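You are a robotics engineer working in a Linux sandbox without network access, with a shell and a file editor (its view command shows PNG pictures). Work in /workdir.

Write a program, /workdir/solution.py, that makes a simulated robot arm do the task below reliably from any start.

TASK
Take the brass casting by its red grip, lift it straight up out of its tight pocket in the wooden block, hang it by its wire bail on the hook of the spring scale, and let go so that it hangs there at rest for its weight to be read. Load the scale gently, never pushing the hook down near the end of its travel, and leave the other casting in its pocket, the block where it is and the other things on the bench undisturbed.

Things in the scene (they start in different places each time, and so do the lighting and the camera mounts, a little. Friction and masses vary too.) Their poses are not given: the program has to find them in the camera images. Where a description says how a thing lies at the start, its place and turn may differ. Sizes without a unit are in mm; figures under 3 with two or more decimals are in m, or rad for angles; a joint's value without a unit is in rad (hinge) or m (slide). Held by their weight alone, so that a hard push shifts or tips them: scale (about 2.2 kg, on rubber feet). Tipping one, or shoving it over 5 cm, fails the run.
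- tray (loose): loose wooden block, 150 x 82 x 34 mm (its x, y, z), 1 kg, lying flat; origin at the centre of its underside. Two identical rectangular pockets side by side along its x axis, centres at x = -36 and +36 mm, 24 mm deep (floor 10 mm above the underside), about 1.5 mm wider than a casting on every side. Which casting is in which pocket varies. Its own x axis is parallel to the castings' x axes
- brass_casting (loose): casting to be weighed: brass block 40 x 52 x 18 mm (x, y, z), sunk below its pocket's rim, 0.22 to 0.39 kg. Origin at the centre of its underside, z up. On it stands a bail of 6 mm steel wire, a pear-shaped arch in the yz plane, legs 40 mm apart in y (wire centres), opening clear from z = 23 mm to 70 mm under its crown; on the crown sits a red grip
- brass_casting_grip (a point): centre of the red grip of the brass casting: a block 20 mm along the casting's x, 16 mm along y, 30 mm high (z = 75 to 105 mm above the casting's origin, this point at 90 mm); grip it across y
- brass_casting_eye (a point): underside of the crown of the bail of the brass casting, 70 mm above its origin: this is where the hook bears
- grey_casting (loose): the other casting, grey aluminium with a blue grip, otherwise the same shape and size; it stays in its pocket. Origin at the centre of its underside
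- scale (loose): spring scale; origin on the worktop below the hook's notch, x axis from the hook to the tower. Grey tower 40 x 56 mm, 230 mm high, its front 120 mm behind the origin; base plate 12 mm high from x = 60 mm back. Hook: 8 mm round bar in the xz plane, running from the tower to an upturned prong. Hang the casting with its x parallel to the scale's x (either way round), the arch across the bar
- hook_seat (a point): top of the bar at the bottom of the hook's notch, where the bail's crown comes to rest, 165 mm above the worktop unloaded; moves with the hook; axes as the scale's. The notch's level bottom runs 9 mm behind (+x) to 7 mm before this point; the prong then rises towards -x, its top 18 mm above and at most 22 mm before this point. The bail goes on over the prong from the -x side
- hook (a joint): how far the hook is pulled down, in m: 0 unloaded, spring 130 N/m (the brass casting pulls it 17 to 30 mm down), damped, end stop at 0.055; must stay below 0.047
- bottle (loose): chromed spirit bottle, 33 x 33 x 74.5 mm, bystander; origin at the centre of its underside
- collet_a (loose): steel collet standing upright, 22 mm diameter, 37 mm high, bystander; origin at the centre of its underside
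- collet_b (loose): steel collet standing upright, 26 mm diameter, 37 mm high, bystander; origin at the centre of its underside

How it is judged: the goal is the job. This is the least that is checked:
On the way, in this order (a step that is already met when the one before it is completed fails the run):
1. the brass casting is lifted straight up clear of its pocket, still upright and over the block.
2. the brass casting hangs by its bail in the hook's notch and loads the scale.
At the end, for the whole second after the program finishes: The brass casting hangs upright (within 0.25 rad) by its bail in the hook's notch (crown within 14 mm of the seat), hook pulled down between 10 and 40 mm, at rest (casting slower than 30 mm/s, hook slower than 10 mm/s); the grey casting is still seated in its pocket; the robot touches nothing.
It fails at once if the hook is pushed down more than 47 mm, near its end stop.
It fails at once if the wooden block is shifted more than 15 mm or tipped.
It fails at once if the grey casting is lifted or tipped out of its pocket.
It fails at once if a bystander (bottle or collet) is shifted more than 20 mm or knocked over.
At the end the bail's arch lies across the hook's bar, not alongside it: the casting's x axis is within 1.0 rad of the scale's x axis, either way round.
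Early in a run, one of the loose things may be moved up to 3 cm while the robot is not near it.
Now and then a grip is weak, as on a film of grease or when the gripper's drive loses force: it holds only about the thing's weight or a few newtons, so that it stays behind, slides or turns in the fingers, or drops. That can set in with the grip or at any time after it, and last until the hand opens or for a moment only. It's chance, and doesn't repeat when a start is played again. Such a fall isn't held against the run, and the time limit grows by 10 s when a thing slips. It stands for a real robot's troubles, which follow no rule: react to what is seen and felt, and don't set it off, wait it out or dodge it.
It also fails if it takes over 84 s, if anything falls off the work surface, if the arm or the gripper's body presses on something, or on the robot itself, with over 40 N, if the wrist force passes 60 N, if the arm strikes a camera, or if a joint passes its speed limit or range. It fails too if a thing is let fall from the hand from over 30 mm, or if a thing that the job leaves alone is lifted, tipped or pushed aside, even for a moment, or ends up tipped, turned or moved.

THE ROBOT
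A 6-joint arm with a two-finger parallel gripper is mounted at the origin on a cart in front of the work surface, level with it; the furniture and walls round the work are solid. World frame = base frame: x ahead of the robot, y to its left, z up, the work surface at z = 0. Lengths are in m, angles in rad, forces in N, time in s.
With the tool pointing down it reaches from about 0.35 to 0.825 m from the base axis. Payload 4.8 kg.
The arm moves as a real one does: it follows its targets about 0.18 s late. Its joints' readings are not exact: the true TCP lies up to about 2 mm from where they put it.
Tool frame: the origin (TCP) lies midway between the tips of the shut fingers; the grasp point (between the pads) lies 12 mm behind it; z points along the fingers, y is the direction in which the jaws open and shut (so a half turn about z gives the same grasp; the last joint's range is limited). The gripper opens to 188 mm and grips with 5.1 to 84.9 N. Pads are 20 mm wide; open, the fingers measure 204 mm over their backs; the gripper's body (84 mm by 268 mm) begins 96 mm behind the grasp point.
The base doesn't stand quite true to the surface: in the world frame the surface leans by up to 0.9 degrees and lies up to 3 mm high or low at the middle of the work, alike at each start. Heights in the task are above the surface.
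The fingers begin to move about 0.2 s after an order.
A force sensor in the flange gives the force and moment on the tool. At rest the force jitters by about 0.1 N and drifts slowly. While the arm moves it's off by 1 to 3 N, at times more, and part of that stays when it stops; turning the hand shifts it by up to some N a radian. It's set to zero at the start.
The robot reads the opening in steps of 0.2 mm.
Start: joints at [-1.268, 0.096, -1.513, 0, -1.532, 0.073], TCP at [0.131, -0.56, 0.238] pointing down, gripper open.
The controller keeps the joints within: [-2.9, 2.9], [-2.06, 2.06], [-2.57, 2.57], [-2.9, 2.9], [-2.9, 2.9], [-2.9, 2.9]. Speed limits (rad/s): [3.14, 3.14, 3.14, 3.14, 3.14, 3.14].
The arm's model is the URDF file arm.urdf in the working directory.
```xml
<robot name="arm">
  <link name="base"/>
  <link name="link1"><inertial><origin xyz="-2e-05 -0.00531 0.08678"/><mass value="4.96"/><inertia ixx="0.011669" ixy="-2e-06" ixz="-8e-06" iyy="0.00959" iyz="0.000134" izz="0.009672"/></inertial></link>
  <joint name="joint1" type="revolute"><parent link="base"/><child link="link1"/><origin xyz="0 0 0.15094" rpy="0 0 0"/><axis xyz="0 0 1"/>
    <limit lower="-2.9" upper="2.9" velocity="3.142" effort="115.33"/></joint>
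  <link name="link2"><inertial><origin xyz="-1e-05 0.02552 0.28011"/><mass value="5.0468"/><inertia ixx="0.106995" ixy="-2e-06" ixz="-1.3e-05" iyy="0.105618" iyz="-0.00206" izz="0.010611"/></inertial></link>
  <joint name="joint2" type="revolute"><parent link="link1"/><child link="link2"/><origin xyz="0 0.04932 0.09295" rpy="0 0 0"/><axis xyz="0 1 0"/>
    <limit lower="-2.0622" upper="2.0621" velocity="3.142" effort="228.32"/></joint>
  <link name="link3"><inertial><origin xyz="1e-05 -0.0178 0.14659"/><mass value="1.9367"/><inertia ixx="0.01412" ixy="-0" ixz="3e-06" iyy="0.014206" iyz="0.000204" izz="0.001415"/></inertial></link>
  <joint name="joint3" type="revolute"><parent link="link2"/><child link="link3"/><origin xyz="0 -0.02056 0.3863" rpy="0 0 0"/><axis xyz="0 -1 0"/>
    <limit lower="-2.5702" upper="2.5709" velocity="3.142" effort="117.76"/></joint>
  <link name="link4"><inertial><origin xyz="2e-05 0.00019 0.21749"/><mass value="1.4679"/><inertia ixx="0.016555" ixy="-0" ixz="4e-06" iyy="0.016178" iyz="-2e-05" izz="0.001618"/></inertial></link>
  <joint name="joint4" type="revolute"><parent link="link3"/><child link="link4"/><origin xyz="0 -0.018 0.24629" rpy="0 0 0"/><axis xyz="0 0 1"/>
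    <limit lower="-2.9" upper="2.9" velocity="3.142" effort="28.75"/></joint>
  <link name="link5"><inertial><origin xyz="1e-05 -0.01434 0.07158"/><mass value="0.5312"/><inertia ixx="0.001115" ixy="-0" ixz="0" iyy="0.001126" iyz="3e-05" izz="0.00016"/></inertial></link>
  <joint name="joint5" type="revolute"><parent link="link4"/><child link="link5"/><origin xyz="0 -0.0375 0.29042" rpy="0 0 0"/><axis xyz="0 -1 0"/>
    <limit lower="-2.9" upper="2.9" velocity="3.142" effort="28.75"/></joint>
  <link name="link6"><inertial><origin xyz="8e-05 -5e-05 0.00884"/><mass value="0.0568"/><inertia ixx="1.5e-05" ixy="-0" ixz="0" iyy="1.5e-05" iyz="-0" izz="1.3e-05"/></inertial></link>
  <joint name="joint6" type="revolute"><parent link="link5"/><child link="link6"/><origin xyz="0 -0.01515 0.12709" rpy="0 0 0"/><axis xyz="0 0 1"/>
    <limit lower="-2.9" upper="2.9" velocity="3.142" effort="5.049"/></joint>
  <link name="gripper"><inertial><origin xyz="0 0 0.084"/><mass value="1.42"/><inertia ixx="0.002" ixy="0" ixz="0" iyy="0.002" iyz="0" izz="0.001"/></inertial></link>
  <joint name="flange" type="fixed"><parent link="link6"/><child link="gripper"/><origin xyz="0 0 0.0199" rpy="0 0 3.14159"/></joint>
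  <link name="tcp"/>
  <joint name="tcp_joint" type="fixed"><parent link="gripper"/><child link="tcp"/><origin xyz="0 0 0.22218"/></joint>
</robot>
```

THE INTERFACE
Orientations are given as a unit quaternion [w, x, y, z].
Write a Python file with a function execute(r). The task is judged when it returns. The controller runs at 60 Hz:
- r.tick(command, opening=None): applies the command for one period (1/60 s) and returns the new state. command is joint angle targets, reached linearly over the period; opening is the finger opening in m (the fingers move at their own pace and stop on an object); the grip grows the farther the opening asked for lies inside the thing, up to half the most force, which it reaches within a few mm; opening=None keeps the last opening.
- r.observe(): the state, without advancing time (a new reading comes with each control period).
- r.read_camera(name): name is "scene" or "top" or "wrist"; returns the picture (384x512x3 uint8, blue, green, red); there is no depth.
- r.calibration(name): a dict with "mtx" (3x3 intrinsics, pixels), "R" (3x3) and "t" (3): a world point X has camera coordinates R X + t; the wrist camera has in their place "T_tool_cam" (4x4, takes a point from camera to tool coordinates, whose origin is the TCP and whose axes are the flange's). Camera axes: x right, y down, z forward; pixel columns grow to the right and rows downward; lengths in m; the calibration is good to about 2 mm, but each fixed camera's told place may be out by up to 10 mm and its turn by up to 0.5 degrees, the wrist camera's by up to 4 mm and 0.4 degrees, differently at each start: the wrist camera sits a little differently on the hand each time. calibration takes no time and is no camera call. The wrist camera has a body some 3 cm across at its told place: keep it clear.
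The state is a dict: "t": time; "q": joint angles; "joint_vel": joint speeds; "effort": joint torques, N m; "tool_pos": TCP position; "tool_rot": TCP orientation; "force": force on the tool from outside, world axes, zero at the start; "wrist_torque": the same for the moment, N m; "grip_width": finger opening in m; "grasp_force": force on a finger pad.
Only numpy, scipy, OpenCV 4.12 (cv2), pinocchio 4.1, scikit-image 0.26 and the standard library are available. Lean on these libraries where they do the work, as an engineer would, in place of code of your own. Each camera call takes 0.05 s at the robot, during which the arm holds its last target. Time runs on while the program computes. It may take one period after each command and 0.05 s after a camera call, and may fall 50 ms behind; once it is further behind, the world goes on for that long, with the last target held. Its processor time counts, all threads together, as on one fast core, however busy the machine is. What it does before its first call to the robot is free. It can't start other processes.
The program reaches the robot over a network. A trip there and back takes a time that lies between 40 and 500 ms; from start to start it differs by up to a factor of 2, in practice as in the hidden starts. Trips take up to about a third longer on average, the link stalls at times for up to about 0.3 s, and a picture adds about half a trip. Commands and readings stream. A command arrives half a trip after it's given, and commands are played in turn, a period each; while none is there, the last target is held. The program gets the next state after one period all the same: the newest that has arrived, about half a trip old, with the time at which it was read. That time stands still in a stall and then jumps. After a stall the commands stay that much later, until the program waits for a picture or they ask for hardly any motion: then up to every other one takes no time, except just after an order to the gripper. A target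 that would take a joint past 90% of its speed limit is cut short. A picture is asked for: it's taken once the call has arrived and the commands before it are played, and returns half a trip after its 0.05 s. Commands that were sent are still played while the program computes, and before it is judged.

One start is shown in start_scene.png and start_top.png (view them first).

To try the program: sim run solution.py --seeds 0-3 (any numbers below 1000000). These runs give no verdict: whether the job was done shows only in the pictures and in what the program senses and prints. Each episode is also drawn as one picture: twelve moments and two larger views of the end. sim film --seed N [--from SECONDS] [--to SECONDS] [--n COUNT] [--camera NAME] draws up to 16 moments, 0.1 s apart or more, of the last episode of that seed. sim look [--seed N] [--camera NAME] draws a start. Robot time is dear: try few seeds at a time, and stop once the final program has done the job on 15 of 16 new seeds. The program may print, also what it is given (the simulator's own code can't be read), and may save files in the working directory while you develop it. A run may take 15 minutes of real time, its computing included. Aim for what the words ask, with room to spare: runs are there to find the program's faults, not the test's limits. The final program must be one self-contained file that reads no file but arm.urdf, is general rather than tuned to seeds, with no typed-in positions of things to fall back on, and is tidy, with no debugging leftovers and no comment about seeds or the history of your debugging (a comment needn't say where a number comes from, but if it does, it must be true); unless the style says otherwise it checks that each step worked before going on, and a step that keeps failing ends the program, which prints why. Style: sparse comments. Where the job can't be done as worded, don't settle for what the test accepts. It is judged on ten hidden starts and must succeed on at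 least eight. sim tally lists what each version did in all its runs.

View /workdir/start_scene.png

View /workdir/start_top.png

```bash
cd /workdir; ls -la; sim --help; sim run --help; sim look --help; sim film --help; nproc; which python python3; python3 -c "import cv2,pinocchio,scipy;print(cv2.__version__)"
```

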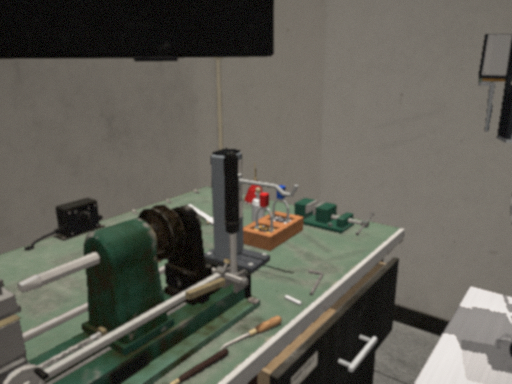

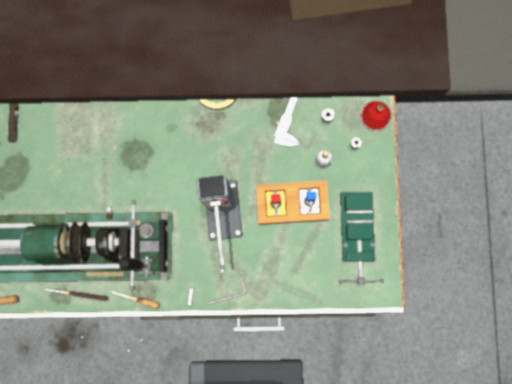

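```text
total 588
drwxr-xr-x  3 agent agent   4096 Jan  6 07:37 .
drwxr-xr-x 23 root  root    4096 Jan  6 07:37 ..
-rw-r--r--  1 agent agent   3037 Jan  1  1970 arm.urdf
drwxr-xr-x  2 agent agent   4096 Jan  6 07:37 pics
-rw-r--r--  1 agent agent 308319 Jan  1  1970 start_scene.png
-rw-r--r--  1 agent agent 273124 Jan  1  1970 start_top.png
usage: sim [-h] {run,look,film,tally} ...

positional arguments:
  {run,look,film,tally}

options:
  -h, --help            show this help message and exit
usage: sim run [-h] [--seeds SEEDS] [--film] program

positional arguments:
  program

options:
  -h, --help     show this help message and exit
  --seeds SEEDS
  --film
usage: sim look [-h] [--seed SEED] [--camera CAMERA]

options:
  -h, --help       show this help message and exit
  --seed SEED
  --camera CAMERA
usage: sim film [-h] [--seed SEED] [--from START] [--to STOP] [--n N]
                [--camera CAMERA]

options:
  -h, --help       show this help message and exit
  --seed SEED
  --from START
  --to STOP
  --n N
  --camera CAMERA
4
/bin/python
/bin/python3
4.12.0
```

```bash
cd /workdir; for s in 0 1 2 3 4 5; do sim look --seed $s --camera top; done; sim look --seed 0 --camera wrist; sim look --seed 1; ls pics; sim tally
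```

```text
picture: /workdir/pics/look_1.png
picture: /workdir/pics/look_2.png
picture: /workdir/pics/look_3.png
picture: /workdir/pics/look_4.png
picture: /workdir/pics/look_5.png
picture: /workdir/pics/look_6.png
picture: /workdir/pics/look_7.png
picture: /workdir/pics/look_8.png
look_1.png
look_2.png
look_3.png
look_4.png
look_5.png
look_6.png
look_7.png
look_8.png
no runs yet
```

```bash
cd /workdir; python3 -c "
import cv2,numpy as np
ims=[cv2.imread(f'pics/look_{i}.png') for i in range(1,9)]
print([i.shape for i in ims])
ims=[cv2.resize(i,(512,384)) for i in ims]+[np.zeros((384,512,3),np.uint8)]
cv2.imwrite('m.png',np.vstack([np.hstack(ims[k:k+3]) for k in (0,3,6)]))"
```

View /workdir/m.png

```text
[(384, 512, 3), (384, 512, 3), (384, 512, 3), (384, 512, 3), (384, 512, 3), (384, 512, 3), (384, 512, 3), (384, 512, 3)]
```

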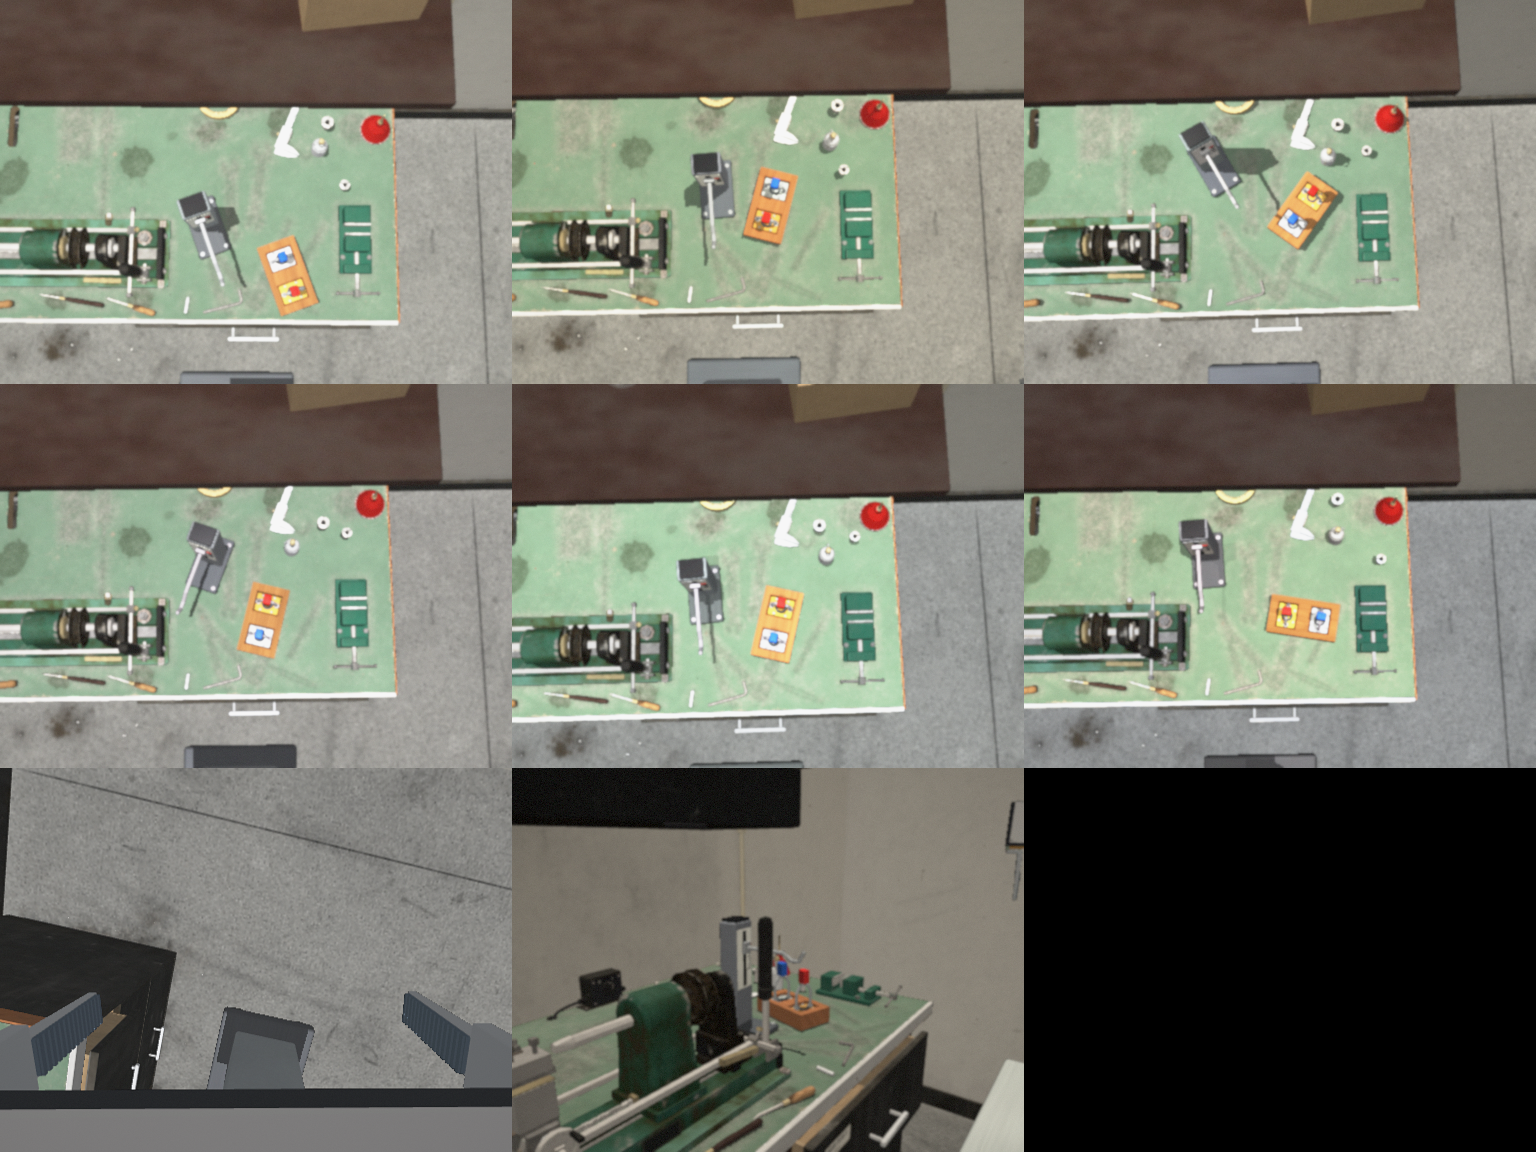

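```bash
cd /workdir; mkdir -p dev; cat > dev/p0.py <<'E'
import numpy as np, time
np.set_printoptions(precision=4,suppress=True)
def execute(r):
    for n in ("scene","top","wrist"):
        c=r.calibration(n); print(n,c)
        if 'R' in c: print('pos',-np.array(c['R']).T@np.array(c['t']))
    s=r.observe(); print(s)
    for n in ("scene","top","wrist"):
        r.read_camera(n); print(r.observe()['t'])
    for i in range(20):
        s=r.tick(s['q'] if i==0 else q0) ; 
        if i==0: q0=s['q']
        print(round(s['t'],3),end=' ')
E
sim run dev/p0.py --seeds 0; cat arm.urdf | head -5
```

```text
seed 0: ran (3.28 s)
  peaks (forces smoothed over 0.04 s; joint_speed as a share of its limit): {'wrist_N': 0.08, 'joint_speed': 0.0}
  printed:
    scene {'mtx': array([[444.2186,   0.    , 253.8802],
           [  0.    , 444.2186, 194.1885],
           [  0.    ,   0.    ,   1.    ]]), 'R': array([[-0.8189, -0.5733, -0.0274],
           [-0.1354,  0.2393, -0.9614],
           [ 0.5577, -0.7836, -0.2736]]), 't': array([0.4164, 0.2208, 0.5877])}
    pos [0.0431 0.6464 0.3845]
    top {'mtx': array([[650.9512,   0.    , 265.4498],
           [  0.    , 650.9512, 185.4326],
           [  0.    ,   0.    ,   1.    ]]), 'R': array([[-0.0003, -1.    , -0.0089],
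           [-0.9859,  0.0018, -0.1676],
           [ 0.1676,  0.0088, -0.9858]]), 't': array([-0.0868,  0.6386,  1.3317])}
    pos [ 0.4063 -0.0995  1.4191]
    wrist {'mtx': array([[339.2152,   0.    , 257.387 ],
           [  0.    , 339.2152, 194.7749],
           [  0.    ,   0.    ,   1.    ]]), 'T_tool_cam': array([[-0.0002, -0.9732, -0.2299,  0.0718],
           [ 1.    , -0.0003,  0.0003,  0.0038],
           [-0.0004, -0.2299,  0.9732, -0.2026],
           [ 0.    ,  0.    ,  0.    ,  1.    ]])}
    {'t': 0.0, 'q': array([-1.2686,  0.1012, -1.5133,  0.0047, -1.5343,  0.0733]), 'joint_vel': array([ 0.0005, -0.0002,  0.0002,  0.0001, -0.0002, -0.0001]), 'effort': array([  0.029 , -22.172 ,  25.8352,  -1.2636,  -0.4009,   0.0114]), 'tool_pos': array([ 0.1321, -0.5586,  0.2353]), 'tool_rot': array([-0.004 ,  0.7832, -0.6218, -0.0017]), 'force': array([0., 0., 0.]), 'wrist_torque': array([-0.    , -0.0005,  0.0003]), 'grasp_force': 0.0, 'grip_width': 0.18810000000000002}
    0.325
    0.8417
    1.3083
    1.325 1.342 1.375 1.392 1.408 1.433 1.45 1.467 1.483 1.5 1.517 1.525 1.525 1.542 1.558 1.575 1.608 1.625 1.642 1.667 
seed 0 drawn, picture: /workdir/pics/film_1_0.png
1 run
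<robot name="arm">
  <link name="base"/>
  <link name="link1"><inertial><origin xyz="-2e-05 -0.00531 0.08678"/><mass value="4.96"/><inertia ixx="0.011669" ixy="-2e-06" ixz="-8e-06" iyy="0.00959" iyz="0.000134" izz="0.009672"/></inertial></link>
  <joint name="joint1" type="revolute"><parent link="base"/><child link="link1"/><origin xyz="0 0 0.15094" rpy="0 0 0"/><axis xyz="0 0 1"/>
    <limit lower="-2.9" upper="2.9" velocity="3.142" effort="115.33"/></joint>
```

```bash
cd /workdir; sim look --seed 0 --camera scene; python3 -c "
import cv2,numpy as np
a=cv2.imread('pics/look_1.png');b=cv2.imread('pics/look_9.png')
cv2.imwrite('m.png',cv2.resize(np.hstack([a,b]),None,fx=2,fy=2,interpolation=cv2.INTER_CUBIC))"
```

View /workdir/m.png

View /workdir/pics/film_1_0.png

```text
picture: /workdir/pics/look_9.png
```

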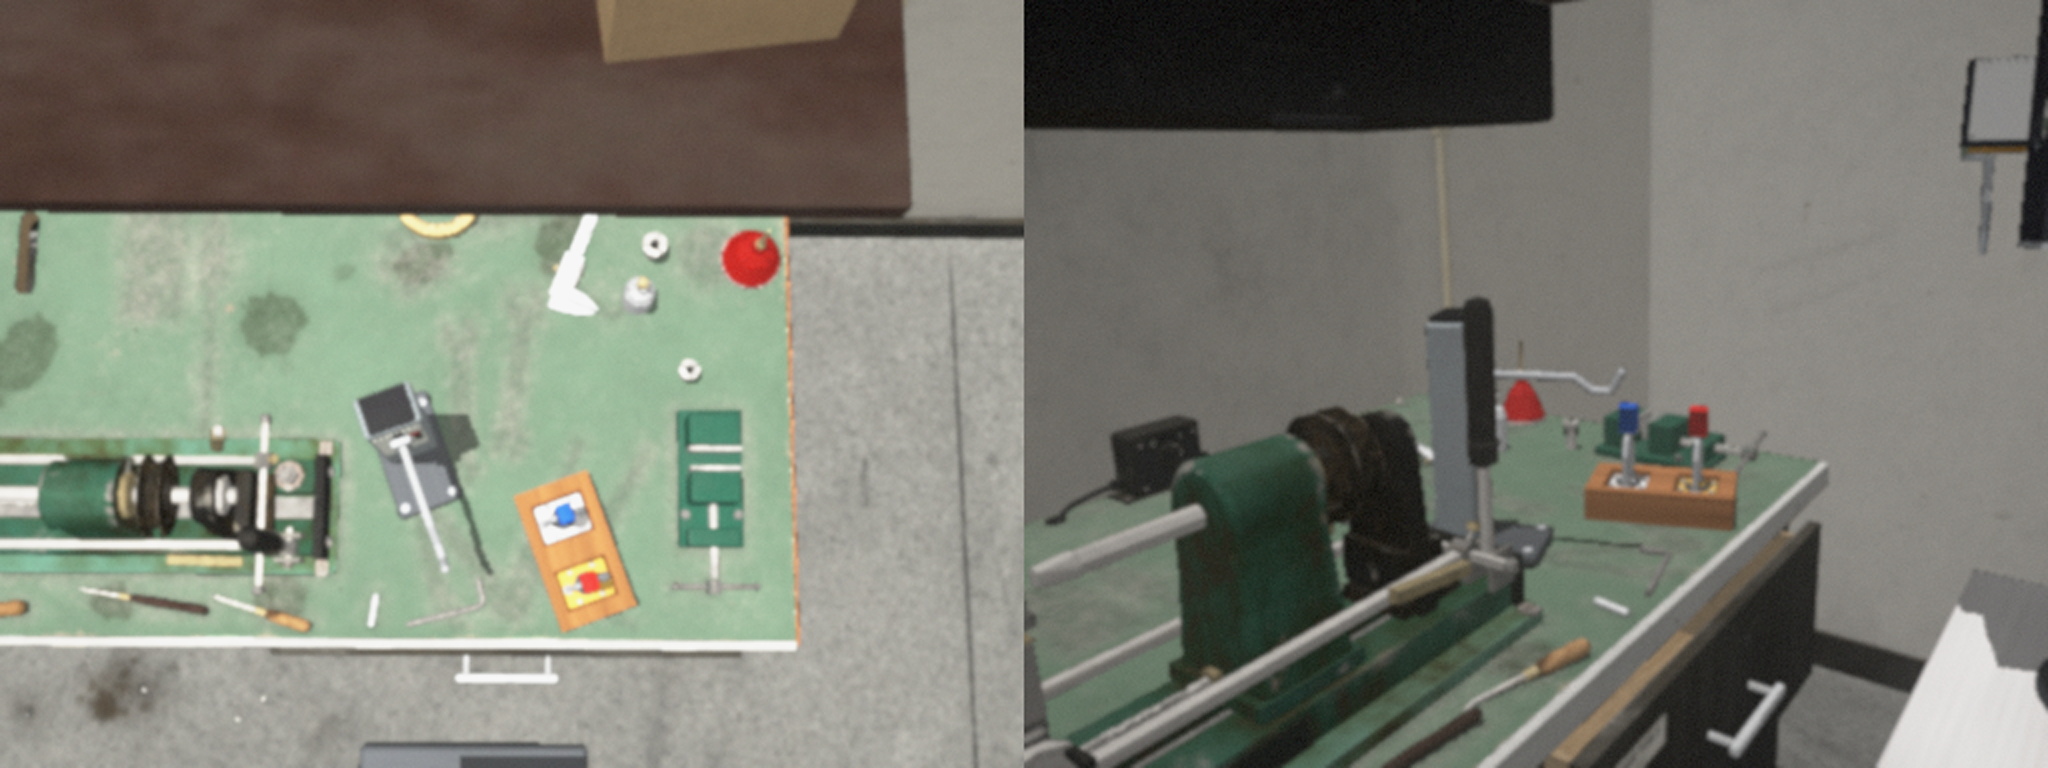

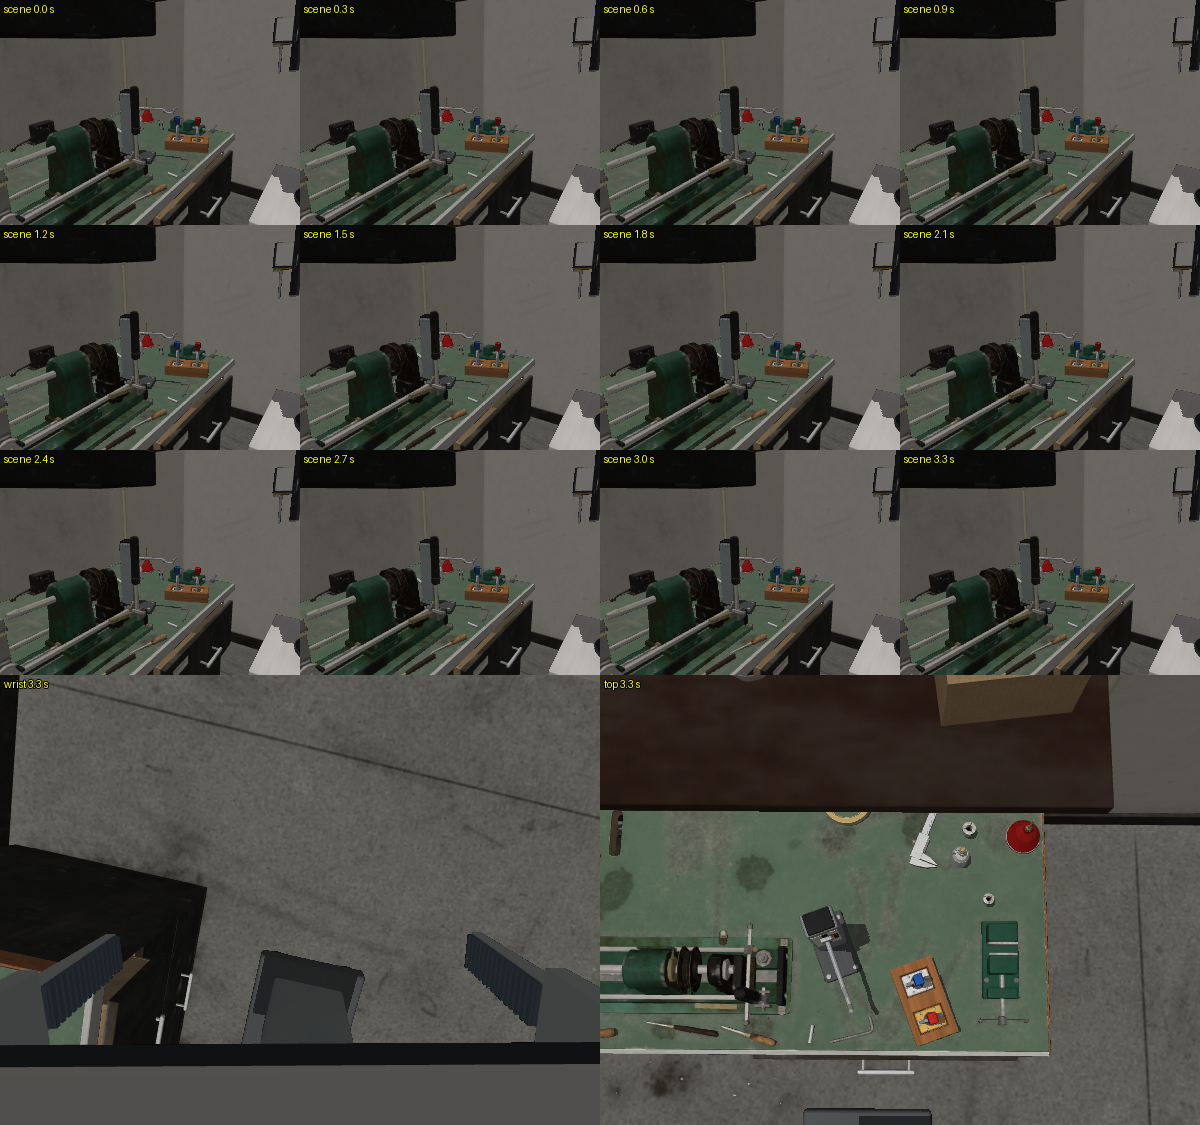

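```bash
cd /workdir; cat > dev/tri.py <<'E'
import numpy as np
np.set_printoptions(precision=3,suppress=True)
S=(np.array([[444.2186,0,253.88],[0,444.2186,194.19],[0,0,1]]),np.array([[-0.8189,-0.5733,-0.0274],[-0.1354,0.2393,-0.9614],[0.5577,-0.7836,-0.2736]]),np.array([0.0431,0.6464,0.3845]))
T=(np.array([[650.95,0,265.45],[0,650.95,185.43],[0,0,1]]),np.array([[-0.0003,-1,-0.0089],[-0.9859,0.0018,-0.1676],[0.1676,0.0088,-0.9858]]),np.array([0.4063,-0.0995,1.4191]))
def ray(c,u):
    d=c[1].T@np.linalg.inv(c[0])@[u[0]/2,u[1]/2,1];return c[2],d/np.linalg.norm(d)
def tri(t,s):
    rs=[ray(T,t),ray(S,(s[0]-1024,s[1]))]
    A=sum(np.eye(3)-np.outer(d,d) for o,d in rs);b=sum((np.eye(3)-np.outer(d,d))@o for o,d in rs)
    p=np.linalg.solve(A,b);return p,[round(np.linalg.norm(np.cross(p-o,d)),4) for o,d in rs]
print('lever',tri((255,540),(1478,302)))
print('prong',tri((445,568),(1622,372)))
print('red',tri((588,582),(1698,408)))
print('cab',tri((908,214),(1552,120)))
print('corner',tri((797,645),(1825,462)))
print('bar start',tri((402,442),(1495,373)))
for z in (.4,.45,.5,.6,.7,.8):
    o,d=ray(T,(908,210));print(o+d*(z-o[2])/d[2])
for u in [(1552,120),(1552,5),(1350,130),(1030,127)]:
  o,d=ray(S,(u[0]-1024,u[1]))
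  print(u,[o+d*(x-o[0])/d[0] for x in (.6,.65,.7,.75)])
E
python3 dev/tri.py
```

```text
lever (array([0.448, 0.15 , 0.27 ]), [np.float64(0.0047), np.float64(0.0047)])
prong (array([ 0.422, -0.011,  0.183]), [np.float64(0.0074), np.float64(0.0074)])
red (array([ 0.41 , -0.147,  0.115]), [np.float64(0.0067), np.float64(0.0067)])
cab (array([ 0.718, -0.388,  0.403]), [np.float64(0.0129), np.float64(0.0129)])
corner (array([ 0.345, -0.373, -0.004]), [np.float64(0.006), np.float64(0.006)])
bar start (array([0.539, 0.028, 0.177]), [np.float64(0.012), np.float64(0.012)])
[ 0.711 -0.396  0.4  ]
[ 0.696 -0.381  0.45 ]
[ 0.681 -0.366  0.5  ]
[ 0.651 -0.337  0.6  ]
[ 0.621 -0.308  0.7  ]
[ 0.591 -0.279  0.8  ]
(1552, 120) [array([ 0.6  , -0.188,  0.4  ]), array([ 0.65 , -0.263,  0.401]), array([ 0.7  , -0.338,  0.403]), array([ 0.75 , -0.413,  0.404])]
(1552, 5) [array([ 0.6  , -0.192,  0.516]), array([ 0.65 , -0.268,  0.527]), array([ 0.7  , -0.343,  0.539]), array([ 0.75 , -0.418,  0.551])]
(1350, 130) [array([0.6  , 0.11 , 0.393]), array([0.65 , 0.062, 0.394]), array([0.7  , 0.014, 0.394]), array([ 0.75 , -0.034,  0.395])]
(1030, 127) [array([0.6  , 0.368, 0.397]), array([0.65 , 0.343, 0.399]), array([0.7  , 0.318, 0.4  ]), array([0.75 , 0.293, 0.401])]
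```

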